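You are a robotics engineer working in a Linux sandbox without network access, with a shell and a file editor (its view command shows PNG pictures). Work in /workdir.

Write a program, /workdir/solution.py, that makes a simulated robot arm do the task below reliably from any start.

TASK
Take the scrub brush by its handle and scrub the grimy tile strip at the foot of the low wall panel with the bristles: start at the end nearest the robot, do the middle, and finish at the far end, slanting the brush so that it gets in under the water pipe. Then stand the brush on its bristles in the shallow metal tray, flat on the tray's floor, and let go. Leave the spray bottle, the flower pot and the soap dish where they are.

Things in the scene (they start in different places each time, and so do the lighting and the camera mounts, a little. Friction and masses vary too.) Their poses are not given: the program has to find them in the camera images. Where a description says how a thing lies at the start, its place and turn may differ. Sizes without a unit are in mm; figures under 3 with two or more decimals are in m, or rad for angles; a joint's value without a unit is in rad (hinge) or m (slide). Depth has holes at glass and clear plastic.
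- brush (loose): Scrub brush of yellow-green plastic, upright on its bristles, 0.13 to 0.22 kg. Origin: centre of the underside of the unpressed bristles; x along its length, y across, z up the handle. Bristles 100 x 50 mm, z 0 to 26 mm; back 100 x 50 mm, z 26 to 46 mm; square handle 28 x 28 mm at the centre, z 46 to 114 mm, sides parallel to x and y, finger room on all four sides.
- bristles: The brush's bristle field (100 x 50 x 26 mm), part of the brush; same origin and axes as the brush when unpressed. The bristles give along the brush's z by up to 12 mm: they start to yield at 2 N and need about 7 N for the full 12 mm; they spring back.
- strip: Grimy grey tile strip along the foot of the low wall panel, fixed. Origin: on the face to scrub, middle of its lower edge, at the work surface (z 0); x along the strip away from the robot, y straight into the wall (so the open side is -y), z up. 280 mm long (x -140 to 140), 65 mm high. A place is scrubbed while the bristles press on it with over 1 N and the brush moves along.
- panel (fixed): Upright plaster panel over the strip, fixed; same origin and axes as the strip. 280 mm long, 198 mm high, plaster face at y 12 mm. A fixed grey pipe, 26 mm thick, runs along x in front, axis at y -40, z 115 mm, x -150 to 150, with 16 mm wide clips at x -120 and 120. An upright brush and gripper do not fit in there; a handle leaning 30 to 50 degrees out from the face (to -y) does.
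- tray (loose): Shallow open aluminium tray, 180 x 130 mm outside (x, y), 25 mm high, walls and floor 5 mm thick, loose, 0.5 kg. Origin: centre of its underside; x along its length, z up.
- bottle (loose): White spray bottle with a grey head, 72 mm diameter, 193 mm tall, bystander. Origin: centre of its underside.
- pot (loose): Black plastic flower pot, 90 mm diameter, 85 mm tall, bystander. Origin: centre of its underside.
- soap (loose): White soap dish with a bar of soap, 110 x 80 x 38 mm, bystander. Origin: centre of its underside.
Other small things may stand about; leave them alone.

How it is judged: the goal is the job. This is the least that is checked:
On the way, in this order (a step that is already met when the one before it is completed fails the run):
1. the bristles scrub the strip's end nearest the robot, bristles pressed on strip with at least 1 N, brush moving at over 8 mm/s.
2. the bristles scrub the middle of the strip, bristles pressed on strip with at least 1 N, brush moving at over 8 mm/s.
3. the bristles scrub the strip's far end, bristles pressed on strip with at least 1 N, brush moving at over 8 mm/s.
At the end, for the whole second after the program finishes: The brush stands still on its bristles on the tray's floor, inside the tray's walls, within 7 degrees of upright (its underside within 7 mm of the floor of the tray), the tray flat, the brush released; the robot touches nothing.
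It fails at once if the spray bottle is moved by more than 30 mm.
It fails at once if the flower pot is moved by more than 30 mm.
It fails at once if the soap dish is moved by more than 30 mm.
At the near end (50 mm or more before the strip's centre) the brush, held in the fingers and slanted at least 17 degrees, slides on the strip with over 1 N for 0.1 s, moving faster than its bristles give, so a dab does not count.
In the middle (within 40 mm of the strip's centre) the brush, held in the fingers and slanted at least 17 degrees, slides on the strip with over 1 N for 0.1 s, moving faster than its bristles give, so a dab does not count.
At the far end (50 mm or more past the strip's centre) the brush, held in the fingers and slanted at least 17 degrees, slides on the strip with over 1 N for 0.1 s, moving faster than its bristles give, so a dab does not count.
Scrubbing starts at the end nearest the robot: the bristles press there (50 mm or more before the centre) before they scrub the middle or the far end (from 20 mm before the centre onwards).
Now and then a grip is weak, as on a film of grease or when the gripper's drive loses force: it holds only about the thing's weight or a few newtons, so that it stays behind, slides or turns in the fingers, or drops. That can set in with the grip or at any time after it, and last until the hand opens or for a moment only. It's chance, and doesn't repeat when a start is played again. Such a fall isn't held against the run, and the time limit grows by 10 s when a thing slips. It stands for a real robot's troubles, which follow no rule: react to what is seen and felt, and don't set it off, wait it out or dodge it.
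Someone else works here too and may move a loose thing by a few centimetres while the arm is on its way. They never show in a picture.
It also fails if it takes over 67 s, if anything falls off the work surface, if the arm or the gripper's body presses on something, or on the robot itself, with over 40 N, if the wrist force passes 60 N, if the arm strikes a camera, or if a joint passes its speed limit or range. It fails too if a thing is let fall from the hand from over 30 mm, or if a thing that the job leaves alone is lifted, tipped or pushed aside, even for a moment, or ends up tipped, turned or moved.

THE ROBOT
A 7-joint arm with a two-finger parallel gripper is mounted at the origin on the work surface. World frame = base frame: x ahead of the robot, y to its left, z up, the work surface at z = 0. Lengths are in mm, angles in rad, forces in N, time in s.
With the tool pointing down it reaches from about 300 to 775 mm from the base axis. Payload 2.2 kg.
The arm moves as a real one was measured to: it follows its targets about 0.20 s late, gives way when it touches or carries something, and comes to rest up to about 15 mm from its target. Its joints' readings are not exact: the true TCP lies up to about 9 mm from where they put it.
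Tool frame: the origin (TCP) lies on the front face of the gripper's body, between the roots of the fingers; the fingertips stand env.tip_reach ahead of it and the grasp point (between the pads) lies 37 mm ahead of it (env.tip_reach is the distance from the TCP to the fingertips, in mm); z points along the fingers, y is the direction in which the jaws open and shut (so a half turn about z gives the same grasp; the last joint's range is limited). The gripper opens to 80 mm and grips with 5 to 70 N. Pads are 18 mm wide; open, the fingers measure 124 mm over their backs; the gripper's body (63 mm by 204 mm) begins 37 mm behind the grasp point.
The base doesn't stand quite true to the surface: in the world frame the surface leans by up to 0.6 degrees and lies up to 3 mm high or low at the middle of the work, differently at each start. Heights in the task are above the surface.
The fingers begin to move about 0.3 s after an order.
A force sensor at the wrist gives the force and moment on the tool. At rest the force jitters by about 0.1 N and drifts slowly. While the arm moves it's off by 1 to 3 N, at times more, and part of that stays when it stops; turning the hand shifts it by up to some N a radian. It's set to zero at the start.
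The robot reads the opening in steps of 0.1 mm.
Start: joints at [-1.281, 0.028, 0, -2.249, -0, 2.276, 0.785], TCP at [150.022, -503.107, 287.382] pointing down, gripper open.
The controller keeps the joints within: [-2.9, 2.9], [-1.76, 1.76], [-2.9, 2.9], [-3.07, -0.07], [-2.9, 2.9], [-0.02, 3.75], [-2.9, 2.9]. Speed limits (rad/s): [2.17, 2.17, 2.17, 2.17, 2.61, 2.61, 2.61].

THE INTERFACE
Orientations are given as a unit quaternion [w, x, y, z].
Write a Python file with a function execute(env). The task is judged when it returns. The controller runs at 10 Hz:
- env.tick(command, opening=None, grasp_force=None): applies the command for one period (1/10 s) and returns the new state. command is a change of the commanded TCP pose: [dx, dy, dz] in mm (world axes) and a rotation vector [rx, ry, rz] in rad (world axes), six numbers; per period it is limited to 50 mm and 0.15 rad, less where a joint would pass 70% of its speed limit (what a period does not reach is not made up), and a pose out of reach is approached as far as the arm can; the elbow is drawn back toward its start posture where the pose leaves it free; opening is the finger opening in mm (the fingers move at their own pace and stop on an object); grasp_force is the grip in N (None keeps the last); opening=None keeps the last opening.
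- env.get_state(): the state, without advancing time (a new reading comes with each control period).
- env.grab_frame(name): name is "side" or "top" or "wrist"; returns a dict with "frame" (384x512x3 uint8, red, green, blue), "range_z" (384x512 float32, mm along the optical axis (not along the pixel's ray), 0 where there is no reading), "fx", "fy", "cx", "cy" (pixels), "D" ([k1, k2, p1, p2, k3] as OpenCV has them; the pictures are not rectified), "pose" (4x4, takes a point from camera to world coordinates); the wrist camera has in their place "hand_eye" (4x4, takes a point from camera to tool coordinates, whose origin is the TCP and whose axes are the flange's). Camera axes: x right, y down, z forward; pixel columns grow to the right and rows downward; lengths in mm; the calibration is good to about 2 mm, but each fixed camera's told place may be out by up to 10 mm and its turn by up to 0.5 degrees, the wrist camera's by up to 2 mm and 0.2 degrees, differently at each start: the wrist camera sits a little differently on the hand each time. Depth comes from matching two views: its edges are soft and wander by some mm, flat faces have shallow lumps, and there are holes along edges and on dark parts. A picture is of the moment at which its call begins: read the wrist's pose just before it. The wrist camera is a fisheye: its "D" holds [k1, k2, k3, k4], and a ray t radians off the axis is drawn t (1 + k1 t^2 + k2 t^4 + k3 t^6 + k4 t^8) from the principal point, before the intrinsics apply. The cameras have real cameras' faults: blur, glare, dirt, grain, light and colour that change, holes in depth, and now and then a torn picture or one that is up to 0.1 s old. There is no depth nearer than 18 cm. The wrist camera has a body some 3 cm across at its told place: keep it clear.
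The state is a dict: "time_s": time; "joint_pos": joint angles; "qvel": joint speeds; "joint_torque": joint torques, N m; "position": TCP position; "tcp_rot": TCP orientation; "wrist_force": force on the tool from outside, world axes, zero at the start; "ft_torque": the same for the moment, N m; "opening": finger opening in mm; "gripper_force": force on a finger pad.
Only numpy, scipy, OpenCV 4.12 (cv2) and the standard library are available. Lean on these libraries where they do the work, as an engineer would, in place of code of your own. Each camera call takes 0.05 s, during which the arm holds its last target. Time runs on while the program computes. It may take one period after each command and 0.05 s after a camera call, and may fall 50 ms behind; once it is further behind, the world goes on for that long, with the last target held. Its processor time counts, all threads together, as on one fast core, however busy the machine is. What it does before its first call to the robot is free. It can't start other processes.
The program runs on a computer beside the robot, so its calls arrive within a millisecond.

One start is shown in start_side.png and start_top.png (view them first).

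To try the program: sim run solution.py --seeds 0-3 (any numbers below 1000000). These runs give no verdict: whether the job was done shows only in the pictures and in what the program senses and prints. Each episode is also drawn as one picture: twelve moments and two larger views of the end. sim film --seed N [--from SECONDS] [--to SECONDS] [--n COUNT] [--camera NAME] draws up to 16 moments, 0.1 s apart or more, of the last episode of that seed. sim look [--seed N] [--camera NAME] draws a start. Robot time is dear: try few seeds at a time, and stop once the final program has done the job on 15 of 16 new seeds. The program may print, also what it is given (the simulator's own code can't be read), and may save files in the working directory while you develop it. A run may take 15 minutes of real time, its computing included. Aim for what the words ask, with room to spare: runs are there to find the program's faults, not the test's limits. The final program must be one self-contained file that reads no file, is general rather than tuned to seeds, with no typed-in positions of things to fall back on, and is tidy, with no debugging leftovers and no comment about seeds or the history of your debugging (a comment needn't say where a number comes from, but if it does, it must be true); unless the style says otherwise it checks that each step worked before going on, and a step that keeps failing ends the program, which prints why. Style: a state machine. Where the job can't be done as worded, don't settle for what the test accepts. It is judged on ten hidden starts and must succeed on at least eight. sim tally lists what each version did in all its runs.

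View /workdir/start_side.png

View /workdir/start_top.png

```bash
cd /workdir; ls -la; sim --help; sim run --help; sim look --help; sim film --help; python3 -V; nproc
```

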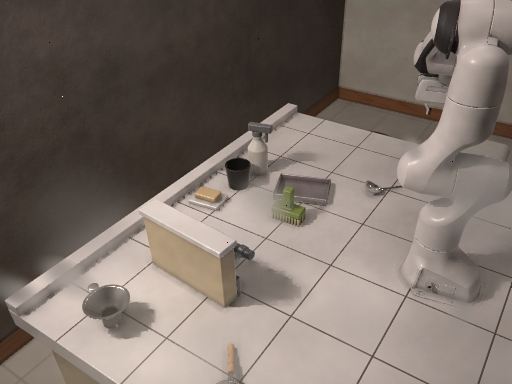

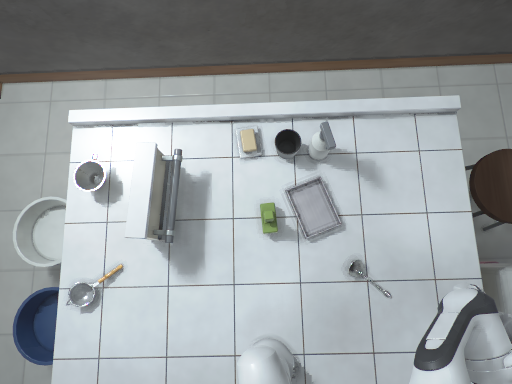

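```text
total 428
drwxr-xr-x  3 agent agent   4096 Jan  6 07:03 .
drwxr-xr-x 23 root  root    4096 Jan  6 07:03 ..
drwxr-xr-x  2 agent agent   4096 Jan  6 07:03 pics
-rw-r--r--  1 agent agent 238178 Jan  1  1970 start_side.png
-rw-r--r--  1 agent agent 181126 Jan  1  1970 start_top.png
usage: sim [-h] {run,look,film,tally} ...

positional arguments:
  {run,look,film,tally}

options:
  -h, --help            show this help message and exit
usage: sim run [-h] [--seeds SEEDS] [--film] program

positional arguments:
  program

options:
  -h, --help     show this help message and exit
  --seeds SEEDS
  --film
usage: sim look [-h] [--seed SEED] [--camera CAMERA]

options:
  -h, --help       show this help message and exit
  --seed SEED
  --camera CAMERA
usage: sim film [-h] [--seed SEED] [--from START] [--to STOP] [--n N]
                [--camera CAMERA]

options:
  -h, --help       show this help message and exit
  --seed SEED
  --from START
  --to STOP
  --n N
  --camera CAMERA
Python 3.13.15
4
```

```bash
cd /workdir; for s in 1 2 3 4 5 6 7 8 9 10 11 12; do sim look --seed $s --camera top; done; sim look --seed 1 --camera wrist;  sim look --seed 1; ls pics; sim tally
```

```text
picture: /workdir/pics/look_1.png
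picture: /workdir/pics/look_2.png
picture: /workdir/pics/look_3.png
picture: /workdir/pics/look_4.png
picture: /workdir/pics/look_5.png
picture: /workdir/pics/look_6.png
picture: /workdir/pics/look_7.png
picture: /workdir/pics/look_8.png
picture: /workdir/pics/look_9.png
picture: /workdir/pics/look_10.png
picture: /workdir/pics/look_11.png
picture: /workdir/pics/look_12.png
picture: /workdir/pics/look_13.png
picture: /workdir/pics/look_14.png
look_1.png
look_10.png
look_11.png
look_12.png
look_13.png
look_14.png
look_2.png
look_3.png
look_4.png
look_5.png
look_6.png
look_7.png
look_8.png
look_9.png
no runs yet
```

```bash
cd /workdir; python3 -c "
import cv2,numpy as np
ims=[cv2.imread(f'pics/look_{i}.png') for i in range(1,15)]
print([i.shape for i in ims])
cv2.imwrite('m.png',np.vstack([np.hstack(ims[r*3:r*3+3]) for r in range(4)]))
"
```

View /workdir/m.png

View /workdir/pics/look_13.png

View /workdir/pics/look_14.png

```text
[(384, 512, 3), (384, 512, 3), (384, 512, 3), (384, 512, 3), (384, 512, 3), (384, 512, 3), (384, 512, 3), (384, 512, 3), (384, 512, 3), (384, 512, 3), (384, 512, 3), (384, 512, 3), (384, 512, 3), (384, 512, 3)]
```

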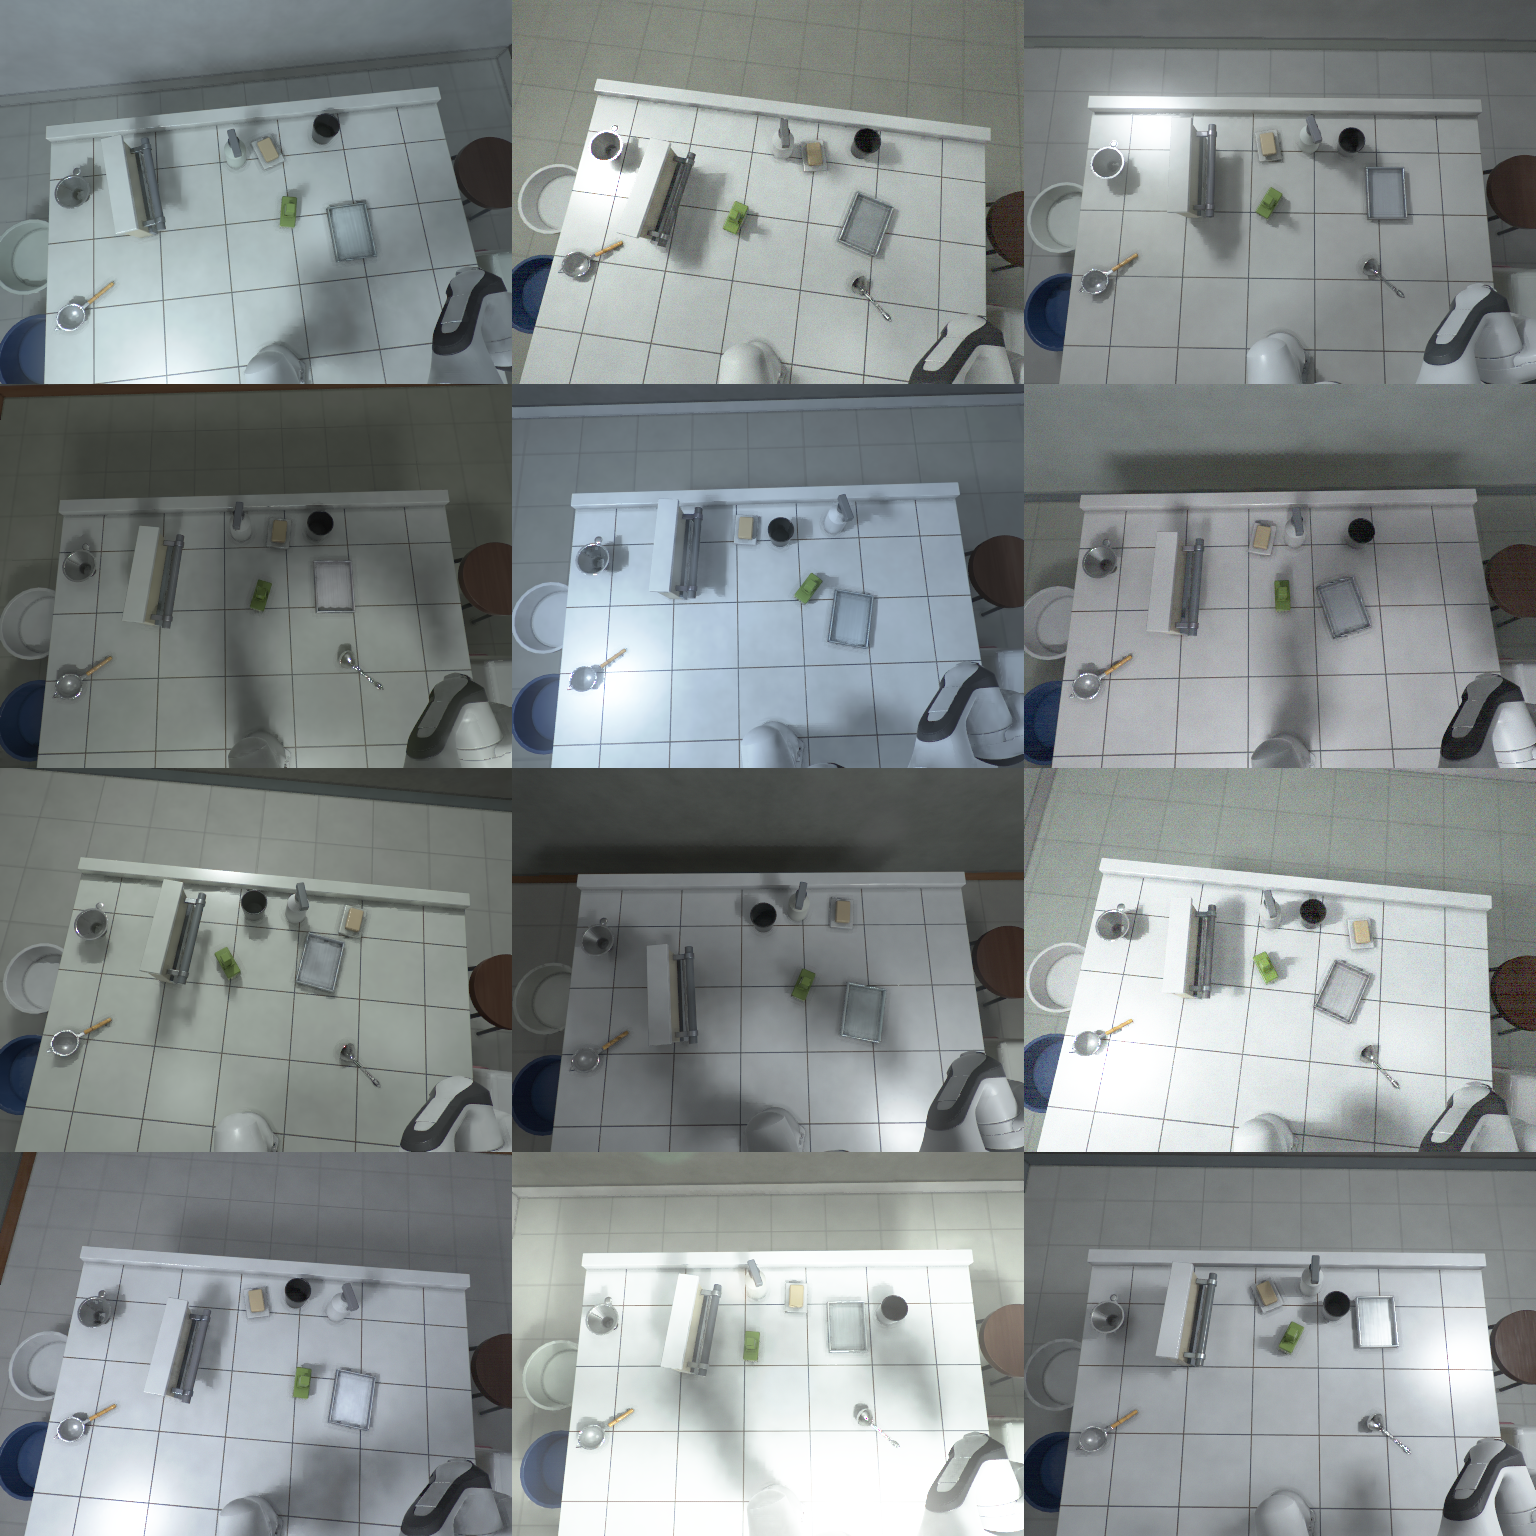

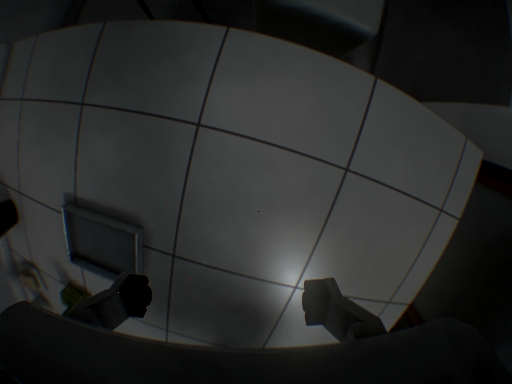

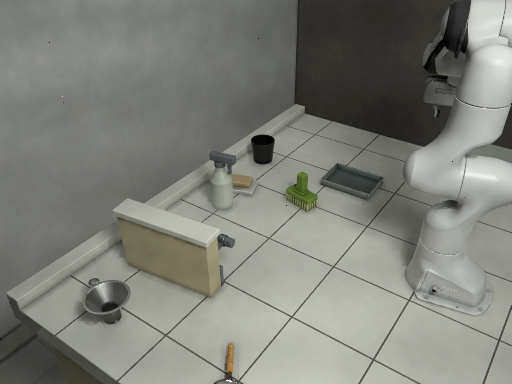

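```bash
cd /workdir; mkdir -p dev data; cat > dev/cap.py <<'E'
import pickle, os, numpy as np
def execute(env):
    n=len([f for f in os.listdir('data') if f.startswith('s')])
    d={'state':env.get_state(),'tip':env.tip_reach}
    for c in ('top','side'):
        d[c]=[env.grab_frame(c) for _ in range(3)]
    d['wrist']=[env.grab_frame('wrist')]
    pickle.dump(d,open(f'data/s{int(abs(d["top"][0]["pose"][0,3])*1000)}.pkl','wb'))
    np.set_printoptions(precision=3,suppress=True)
    print(int(abs(d["top"][0]["pose"][0,3])*1000), d['state'],env.tip_reach, [a for a in dir(env) if a[0]!='_'])
    for c in ('top','side','wrist'):
        print(c,{k:v for k,v in d[c][0].items() if k not in('frame','range_z')})
E
sim run dev/cap.py --seeds 11; ls data
```

```text
seed 11: ran (1.65 s)
  peaks (forces smoothed over 0.04 s; joint_speed as a share of its limit): {'wrist_N': 0.08, 'joint_speed': 0.0}
  printed:
    298450 {'time_s': 0.0, 'joint_pos': array([-1.281,  0.027,  0.   , -2.249,  0.   ,  2.276,  0.785]), 'qvel': array([-0.002, -0.002, -0.   , -0.   , -0.   , -0.001, -0.002]), 'joint_torque': array([ -0.015, -28.92 ,  -0.161,  20.795,   0.405,   2.167,   0.051]), 'position': array([ 150.072, -503.186,  287.849]), 'tcp_rot': array([ 0.   ,  0.802, -0.598,  0.   ]), 'wrist_force': array([0., 0., 0.]), 'ft_torque': array([ 0.001, -0.007, -0.005]), 'gripper_force': 0.0, 'opening': 80.52000000000001} 46.199999999999996 ['Unreachable', 'get_state', 'grab_frame', 'tick', 'tip_reach']
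    top {'fx': 343.29600000000005, 'fy': 343.29600000000005, 'cx': 255.41199999999998, 'cy': 190.248, 'D': array([0., 0., 0., 0., 0.]), 'pose': array([[  -0.001,   -0.981,    0.192,  298.45 ],
           [  -1.   ,    0.004,    0.013,   15.187],
           [  -0.013,   -0.192,   -0.981, 1175.373],
           [   0.   ,    0.   ,    0.   ,    1.   ]])}
    side {'fx': 480.72, 'fy': 480.72, 'cx': 265.18, 'cy': 201.26, 'D': array([0.03, 0.  , 0.  , 0.  , 0.  ]), 'pose': array([[  -0.814,   -0.319,    0.485, -171.913],
           [  -0.58 ,    0.479,   -0.659, 1021.796],
           [  -0.022,   -0.818,   -0.575,  937.092],
           [   0.   ,    0.   ,    0.   ,    1.   ]])}
    wrist {'fx': 239.0496, 'fy': 239.17759999999998, 'cx': 256.5432, 'cy': 208.6424, 'D': array([-0.026,  0.009, -0.009,  0.002]), 'hand_eye': array([[  0.   ,  -0.935,  -0.355,  77.408],
           [  1.   ,  -0.   ,   0.001,  17.108],
           [ -0.001,  -0.355,   0.935, -45.777],
           [  0.   ,   0.   ,   0.   ,   1.   ]])}
1 run
s298450.pkl
```

```bash
cd /workdir; sim run dev/cap.py --seeds 1-9 | grep -E "seed|time_s" | cut -c1-40; ls data
cat > dev/view.py <<'E'
import pickle,glob,cv2,numpy as np
def cloud(f):
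    v,u=np.mgrid[:384,:512]
    K=np.array([[f['fx'],0,f['cx']],[0,f['fy'],f['cy']],[0,0,1]])
    n=cv2.undistortPoints(np.stack([u,v],-1).reshape(-1,1,2).astype(np.float32),K,np.array(f['D'])).reshape(384,512,2)
    z=f['range_z'];P=np.dstack([n*z[...,None],z])
    return P@f['pose'][:3,:3].T+f['pose'][:3,3], z>0
if __name__=='__main__':
    d=pickle.load(open('data/s298450.pkl','rb'))
    rows=[]
    for c in('top','side'):
        f=d[c][0];P,ok=cloud(f)
        h=cv2.applyColorMap(np.clip((P[...,2]+20)*255/230,0,255).astype(np.uint8),cv2.COLORMAP_TURBO);h[~ok]=0
        h2=cv2.applyColorMap(np.clip((P[...,2]+20)*255/60,0,255).astype(np.uint8),cv2.COLORMAP_TURBO);h2[~ok]=0
        rows.append(np.hstack([f['frame'][...,::-1],h,h2]))
    cv2.imwrite('m.png',cv2.resize(np.vstack(rows),None,fx=1.25,fy=1.25))
E
python3 dev/view.py
```

View /workdir/m.png

```text
seed 1: ran (1.65 s)
    301248 {'time_s': 0.0, 'joint_pos': 
seed 2: ran (1.65 s)
    291075 {'time_s': 0.0, 'joint_pos': 
seed 3: ran (1.65 s)
    309845 {'time_s': 0.0, 'joint_pos': 
seed 4: ran (1.65 s)
    316146 {'time_s': 0.0, 'joint_pos': 
seed 5: ran (1.65 s)
    297911 {'time_s': 0.0, 'joint_pos': 
seed 6: ran (1.65 s)
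    295897 {'time_s': 0.0, 'joint_pos': 
seed 7: ran (1.65 s)
    270231 {'time_s': 0.0, 'joint_pos': 
seed 8: ran (1.65 s)
    297849 {'time_s': 0.0, 'joint_pos': 
seed 9: ran (1.65 s)
    318937 {'time_s': 0.0, 'joint_pos': 
s270231.pkl
s291075.pkl
s295897.pkl
s297849.pkl
s297911.pkl
s298450.pkl
s301248.pkl
s309845.pkl
s316146.pkl
s318937.pkl
```

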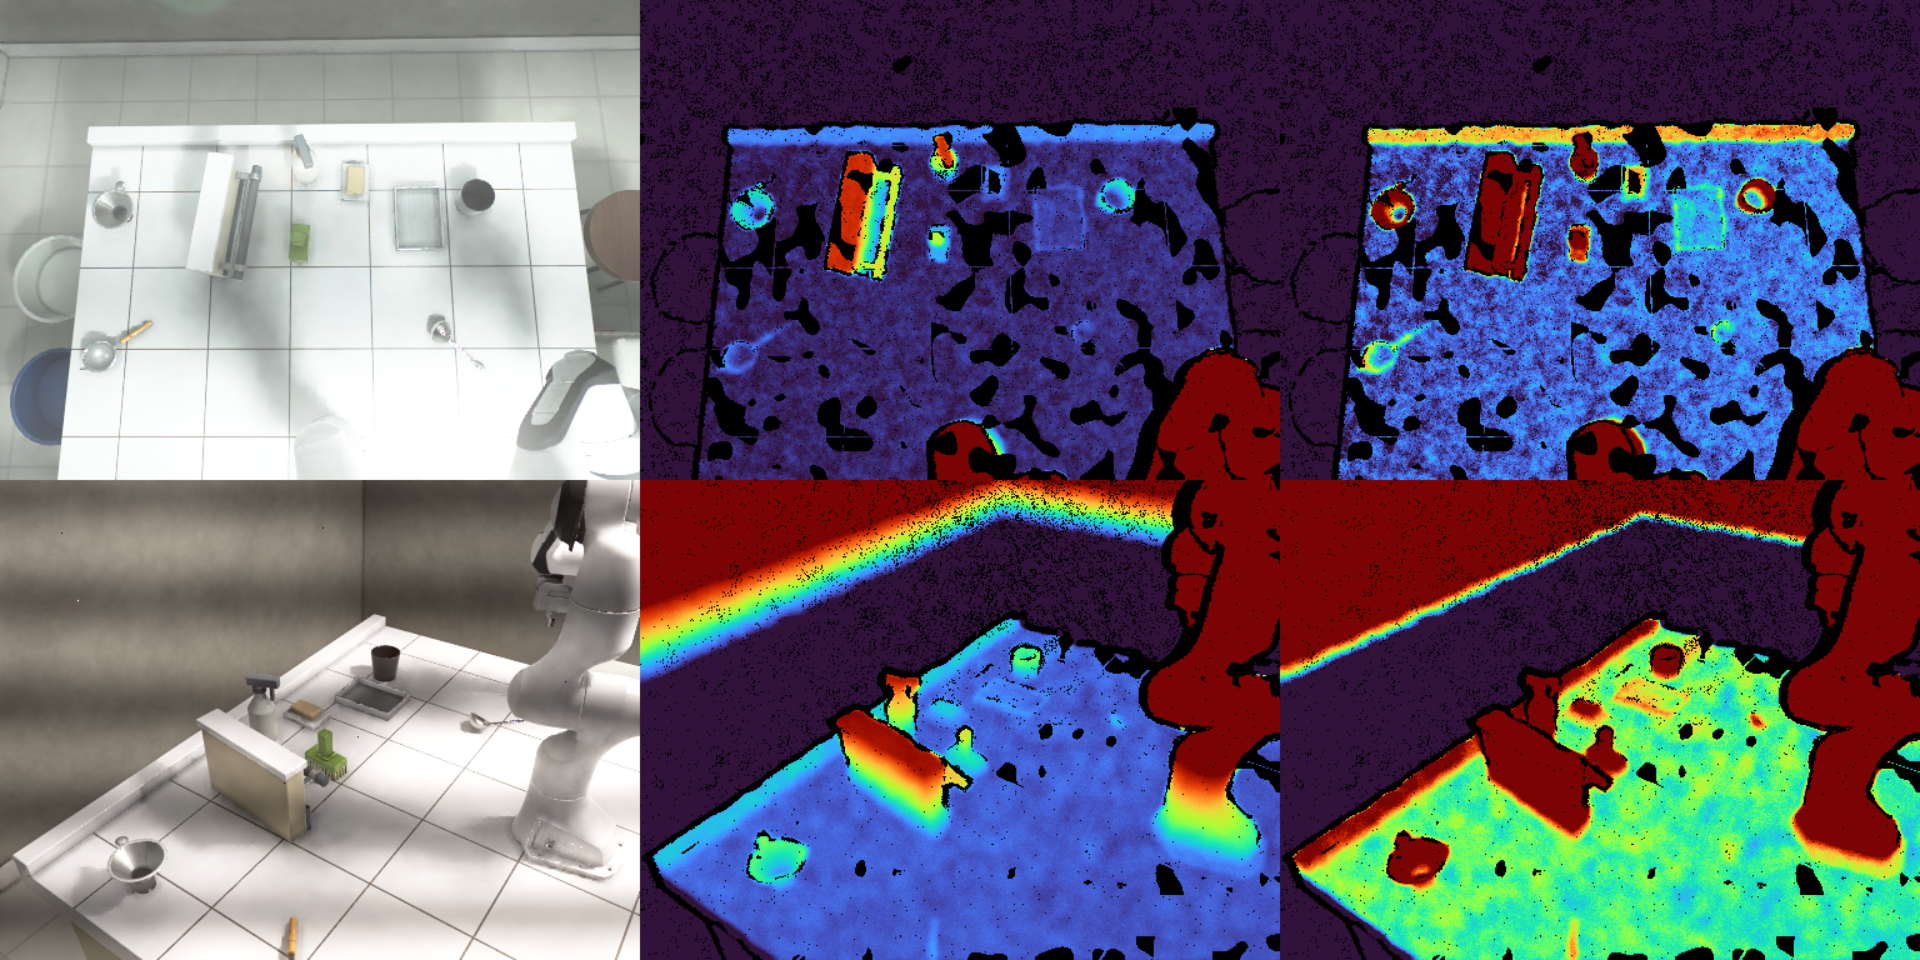

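```bash
cd /workdir; cd data; for p in 301248:1 291075:2 309845:3 316146:4 297911:5 295897:6 270231:7 297849:8 318937:9 298450:11; do mv s${p%:*}.pkl s${p#*:}.pkl; done; cd ..
cat > dev/v2.py <<'E'
import sys;sys.path.insert(0,'dev')
from view import *
ims=[]
for s in (1,2,3,4,5,6,7,8,9,11):
    d=pickle.load(open(f'data/s{s}.pkl','rb'))
    H=np.full((300,400),-50.)
    for f in d['top']:
        P,ok=cloud(f);P=P[ok]
        m=(P[:,0]>200)&(P[:,0]<750)&(abs(P[:,1])<500)&(abs(P[:,2])<20);Q=P[m]
        c=np.linalg.lstsq(np.c_[Q[:,:2],np.ones(len(Q))],Q[:,2],rcond=None)[0]
        P[:,2]-=P[:,:2]@c[:2]+c[2]
        r=((900-P[:,0])/2.5).astype(int);cc=((500-P[:,1])/2.5).astype(int)
        m=(r>=0)&(r<300)&(cc>=0)&(cc<400)
        np.maximum.at(H,(r[m],cc[m]),P[m,2])
    print(s,c, [np.mean(f['range_z']>0).round(2) for f in d['top']])
    H=cv2.morphologyEx(H,cv2.MORPH_CLOSE,np.ones((2,2)))
    h=cv2.applyColorMap(np.clip(np.sqrt(np.maximum(H+5,0)/215)*255,0,255).astype(np.uint8),cv2.COLORMAP_TURBO);h[H<-40]=0
    h[::40]//=2;h[:,::40]//=2
    cv2.putText(h,str(s),(5,20),0,.7,(255,255,255),2)
    ims.append(h)
ims+=[ims[0]*0]*2
cv2.imwrite('m.png',cv2.resize(np.vstack([np.hstack(ims[r*3:r*3+3]) for r in range(4)]),None,fx=1.4,fy=1.4))
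E
python3 dev/v2.py
```

View /workdir/m.png

```text
1 [-0.00819247  0.00464646 -4.53020944] [np.float64(0.87), np.float64(0.86), np.float64(0.87)]
2 [3.73757888e-03 8.17601668e-03 3.83562647e+00] [np.float64(0.84), np.float64(0.91), np.float64(0.91)]
3 [ 0.00829604 -0.00450419  1.04101992] [np.float64(0.91), np.float64(0.91), np.float64(0.91)]
4 [-6.55353067e-03 -7.81780248e-04  1.57091802e+00] [np.float64(0.91), np.float64(0.9), np.float64(0.91)]
5 [-0.0003206   0.00689973  0.04937456] [np.float64(0.85), np.float64(0.81), np.float64(0.84)]
6 [-4.16548076e-03 -3.22509947e-03  8.58038436e+00] [np.float64(0.94), np.float64(0.94), np.float64(0.94)]
7 [0.01229314 0.00642681 0.96873765] [np.float64(0.9), np.float64(0.9), np.float64(0.9)]
8 [-3.81048378e-03 -2.94761456e-03  5.78561925e+00] [np.float64(0.93), np.float64(0.92), np.float64(0.93)]
9 [-0.00452485 -0.0063048   4.3067047 ] [np.float64(0.8), np.float64(0.8), np.float64(0.8)]
11 [ 4.35293998e-03 -4.02492869e-03 -1.35850370e+01] [np.float64(0.8), np.float64(0.78), np.float64(0.79)]
```

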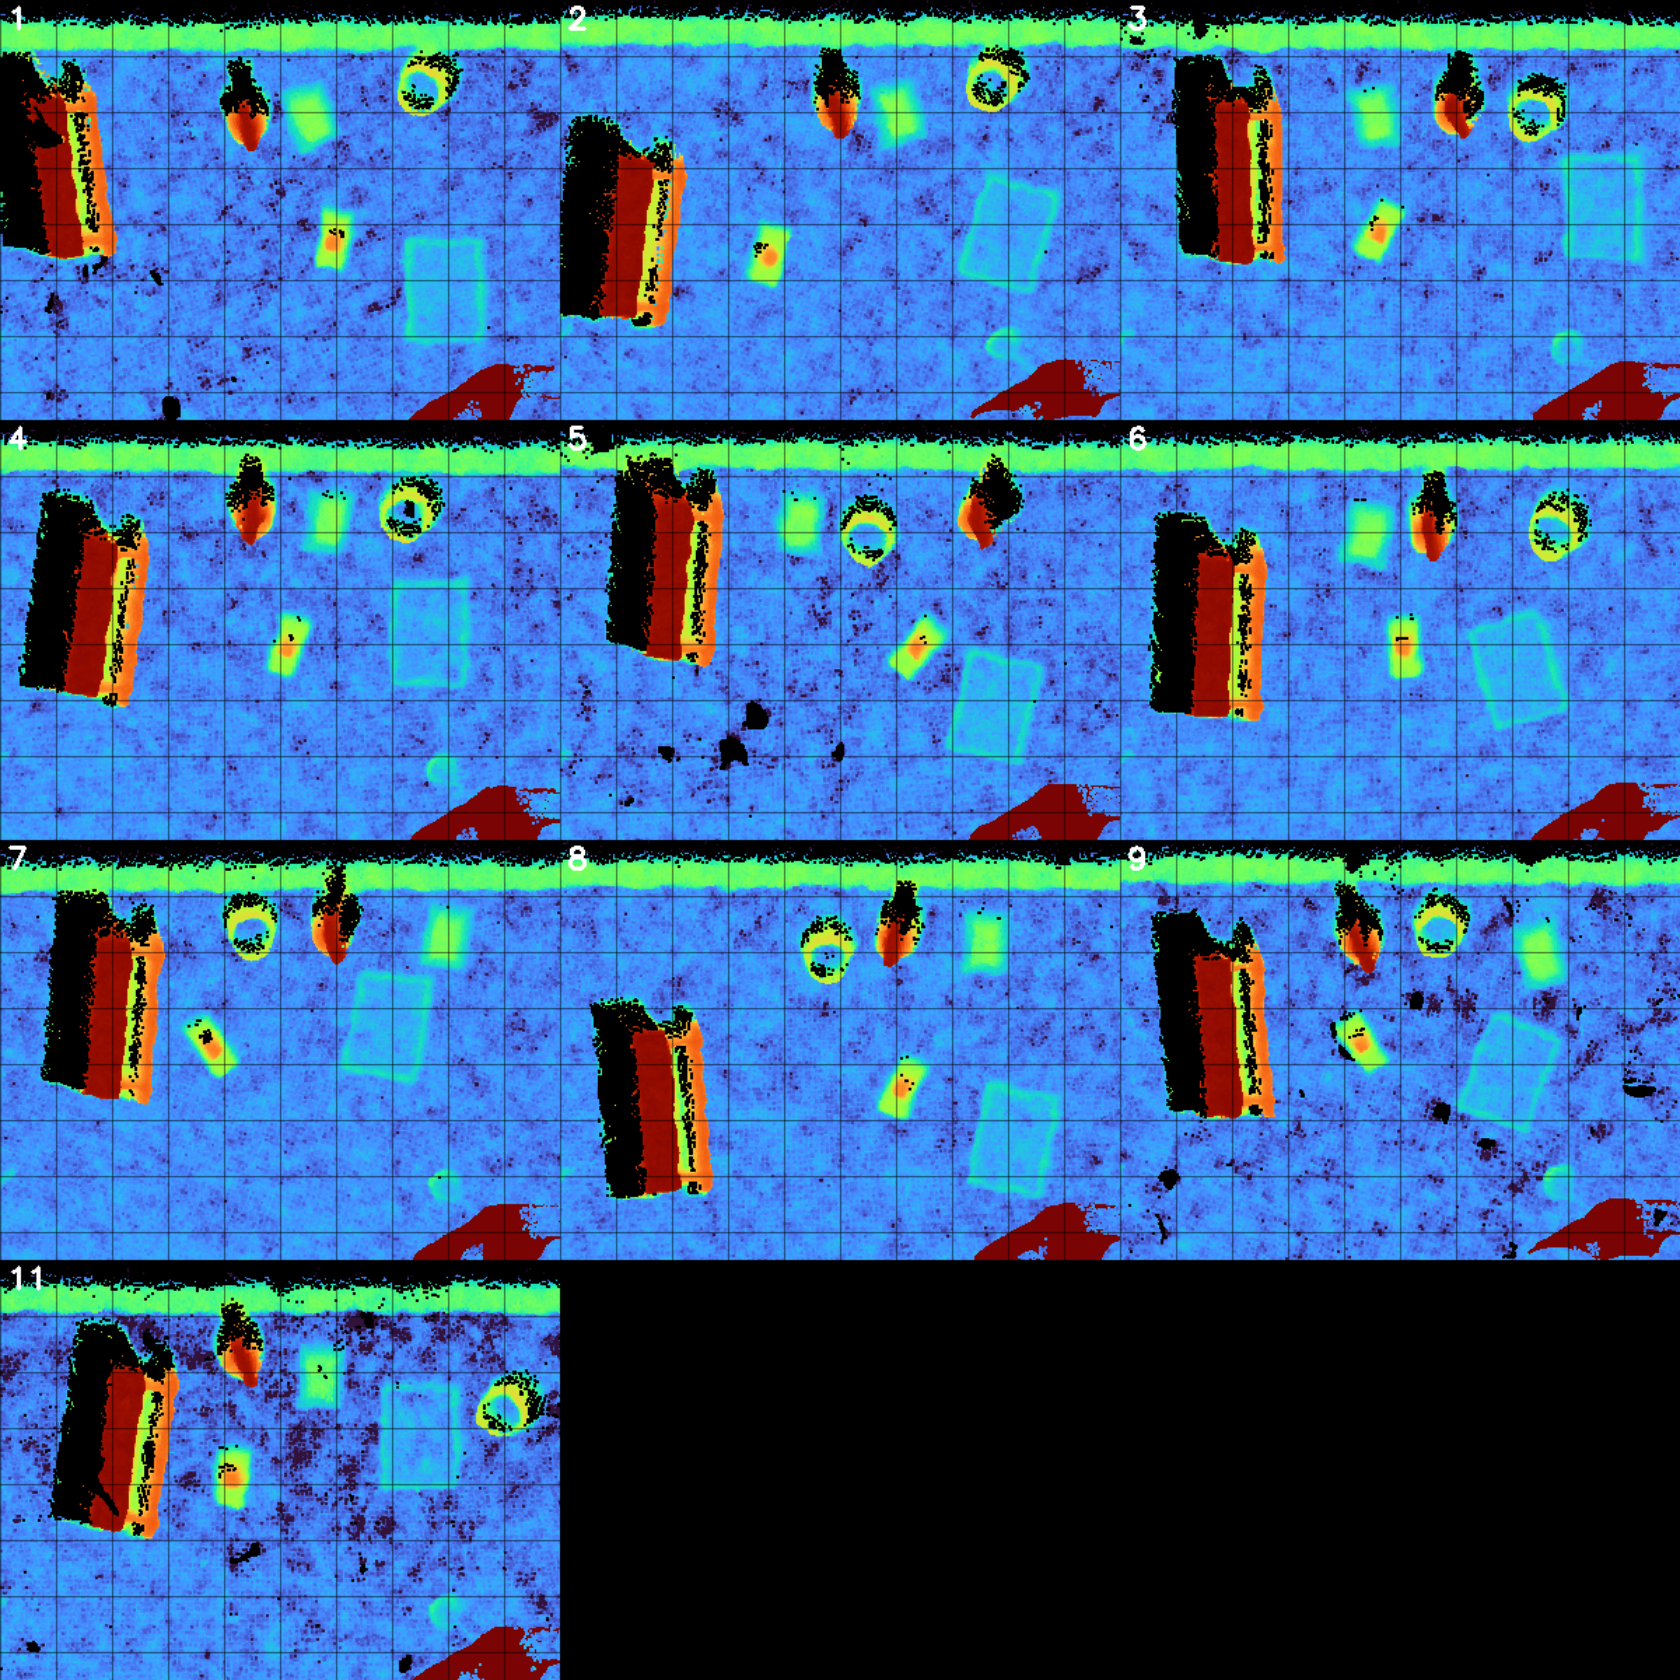

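```bash
cd /workdir; cat > dev/kin.py <<'E'
import numpy as np
from scipy.spatial.transform import Rotation as Rot
DH=[(0,333,0),(0,0,-np.pi/2),(0,316,np.pi/2),(82.5,0,np.pi/2),(-82.5,384,-np.pi/2),(0,0,np.pi/2),(88,0,np.pi/2)]
Q0=np.array([-1.281,0.028,0,-2.249,0,2.276,0.785])
def fk(q,L=173):
    T=np.eye(4);F=[]
    for (a,d,al),t in zip(DH,q):
        c,s,ca,sa=np.cos(t),np.sin(t),np.cos(al),np.sin(al)
        T=T@np.array([[c,-s,0,a],[s*ca,c*ca,-sa,-sa*d],[s*sa,c*sa,ca,ca*d],[0,0,0,1]]);F.append(T)
    E=np.eye(4);E[:3,:3]=Rot.from_euler('z',-np.pi/4).as_matrix();E[2,3]=L
    return F+[T@E]
def ik(T,q):
    q=q.copy()
    for i in range(80):
        F=fk(q);E=F[-1]
        e=np.r_[(T[:3,3]-E[:3,3])/1000,Rot.from_matrix(T[:3,:3]@E[:3,:3].T).as_rotvec()]
        J=np.array([np.r_[np.cross(f[:3,2],E[:3,3]-f[:3,3])/1000,f[:3,2]] for f in F[:7]]).T
        Ji=J.T@np.linalg.inv(J@J.T+1e-5*np.eye(6))
        dq=Ji@e+(np.eye(7)-Ji@J)@(Q0-q)*.1
        q+=dq*min(1,.3/abs(dq).max())
    return q,np.linalg.norm(e)
if __name__=='__main__':
    np.set_printoptions(precision=2,suppress=True,linewidth=150)
    import pickle
    s=pickle.load(open('data/s1.pkl','rb'))['state']
    print(fk(s['joint_pos'])[-1],s['position'],Rot.from_quat(s['tcp_rot'],scalar_first=True).as_matrix())
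    for name,yaw,pitch in(('B0',0,0),('B15',0,15),('B30',0,30),('A+',90,0),('A-',-90,0)):
      for px,py in((320,250),(320,350),(500,300),(680,250),(680,350)):
        Rb=Rot.from_euler('x',47,degrees=True)
        R=(Rb*Rot.from_euler('z',yaw,degrees=True)*Rot.from_euler('y',-pitch,degrees=True)*Rot.from_euler('x',180,degrees=True)).as_matrix()
        g=np.array([px,py,45])+Rb.apply([0,-25,98]);T=np.eye(4);T[:3,:3]=R;T[:3,3]=g-37*R[:,2]
        q=Q0.copy();q[0]=.2
        q,e=ik(T,q);F=fk(q);print(name,px,py,q,round(e,3),'wrist',F[5][:3,3].round(),'elbow',F[3][:3,3].round())
E
python3 dev/kin.py
```

```text
[[   0.29   -0.96    0.    150.06]
 [  -0.96   -0.29   -0.   -503.21]
 [   0.     -0.     -1.    287.86]
 [   0.      0.      0.      1.  ]] [ 150.06 -503.21  287.86] [[ 0.29 -0.96  0.  ]
 [-0.96 -0.29 -0.  ]
 [ 0.   -0.   -1.  ]]
B0 320 250 [-0.59  0.11  0.8  -2.78  1.48  2.42 -0.39] 0.0 wrist [286.  63. 296.] elbow [109.  -2. 641.]
B0 320 350 [-0.36  0.23  0.87 -2.67  1.73  2.59 -0.39] 0.0 wrist [286. 163. 296.] elbow [138.  16. 629.]
B0 500 300 [-0.9   0.89  1.09 -2.35  0.21  2.85  0.57] 0.0 wrist [414.  71. 251.] elbow [ 226. -165.  502.]
B0 680 250 [-0.53  0.98  0.75 -1.64  0.32  2.4   0.5 ] 0.0 wrist [596.  24. 255.] elbow [ 284. -101.  459.]
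B0 680 350 [-0.37  1.03  0.77 -1.58  0.31  2.5   0.61] 0.0 wrist [593. 118. 248.] elbow [302. -55. 445.]
B15 320 250 [-0.49  0.05  0.76 -2.85  1.98  2.45 -0.73] 0.0 wrist [261.  74. 295.] elbow [ 93.  15. 646.]
B15 320 350 [-0.14  0.16  0.7  -2.7   2.3   2.59 -0.81] 0.0 wrist [268. 173. 297.] elbow [120.  37. 634.]
B15 500 300 [-0.42  0.5   0.74 -2.3   1.64  2.76 -0.47] 0.0 wrist [420. 125. 288.] elbow [210. -33. 581.]
B15 680 250 [-0.69  1.04  0.93 -1.86  0.23  2.84  0.51] 0.0 wrist [544.  45. 234.] elbow [ 272. -138.  451.]
B15 680 350 [-0.49  1.08  0.91 -1.79  0.19  2.94  0.66] 0.0 wrist [541. 137. 225.] elbow [297. -85. 438.]
B30 320 250 [-0.45  0.03  0.76 -2.91  2.45  2.38 -1.08] 0.0 wrist [237.  76. 288.] elbow [ 88.  20. 647.]
B30 320 350 [-0.07  0.15  0.66 -2.76  2.81  2.48 -1.22] 0.0 wrist [247. 169. 289.] elbow [114.  43. 636.]
B30 500 300 [-0.04  0.39  0.37 -2.34  2.29  2.62 -0.94] 0.0 wrist [407. 133. 286.] elbow [193.  22. 596.]
B30 680 250 [-0.76  1.16  0.99 -1.99 -0.11  3.25  0.74] 0.0 wrist [499.  63. 191.] elbow [ 270. -163.  416.]
B30 680 350 [-0.49  1.14  0.91 -1.9  -0.09  3.35  0.89] 0.0 wrist [499. 154. 181.] elbow [302. -89. 419.]
A+ 320 250 [-0.6   0.11  0.81 -2.78  1.48  2.42 -1.96] 0.0 wrist [286.  63. 296.] elbow [109.  -2. 641.]
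A+ 320 350 [-0.31  0.22  0.82 -2.67  1.73  2.58 -1.96] 0.0 wrist [286. 163. 296.] elbow [135.  20. 630.]
A+ 500 300 [-1.04  1.14  1.13 -2.33 -0.51  2.8  -0.48] 0.0 wrist [416.  40. 217.] elbow [ 218. -222.  434.]
A+ 680 250 [-0.71  1.17  0.99 -1.64 -0.1   2.43 -0.82] 0.0 wrist [592.  10. 239.] elbow [ 279. -149.  414.]
A+ 680 350 [-0.54  1.21  0.99 -1.59 -0.13  2.52 -0.7 ] 0.0 wrist [592. 103. 231.] elbow [ 303. -100.  403.]
A- 320 250 [-0.58  0.11  0.79 -2.78  1.48  2.42  1.18] 0.0 wrist [286.  63. 296.] elbow [109.  -1. 641.]
A- 320 350 [-0.41  0.24  0.92 -2.67  1.72  2.61  1.18] 0.0 wrist [286. 163. 296.] elbow [141.  11. 628.]
A- 500 300 [-0.51  0.56  0.77 -2.27  0.99  2.62  1.61] 0.0 wrist [435.  98. 280.] elbow [219. -57. 569.]
A- 680 250 [-0.35  0.88  0.53 -1.62  0.6   2.33  1.92] 0.0 wrist [600.  33. 264.] elbow [286. -60. 480.]
A- 680 350 [-0.2   0.92  0.55 -1.56  0.62  2.43  2.02] 0.0 wrist [597. 128. 258.] elbow [297. -15. 468.]
```

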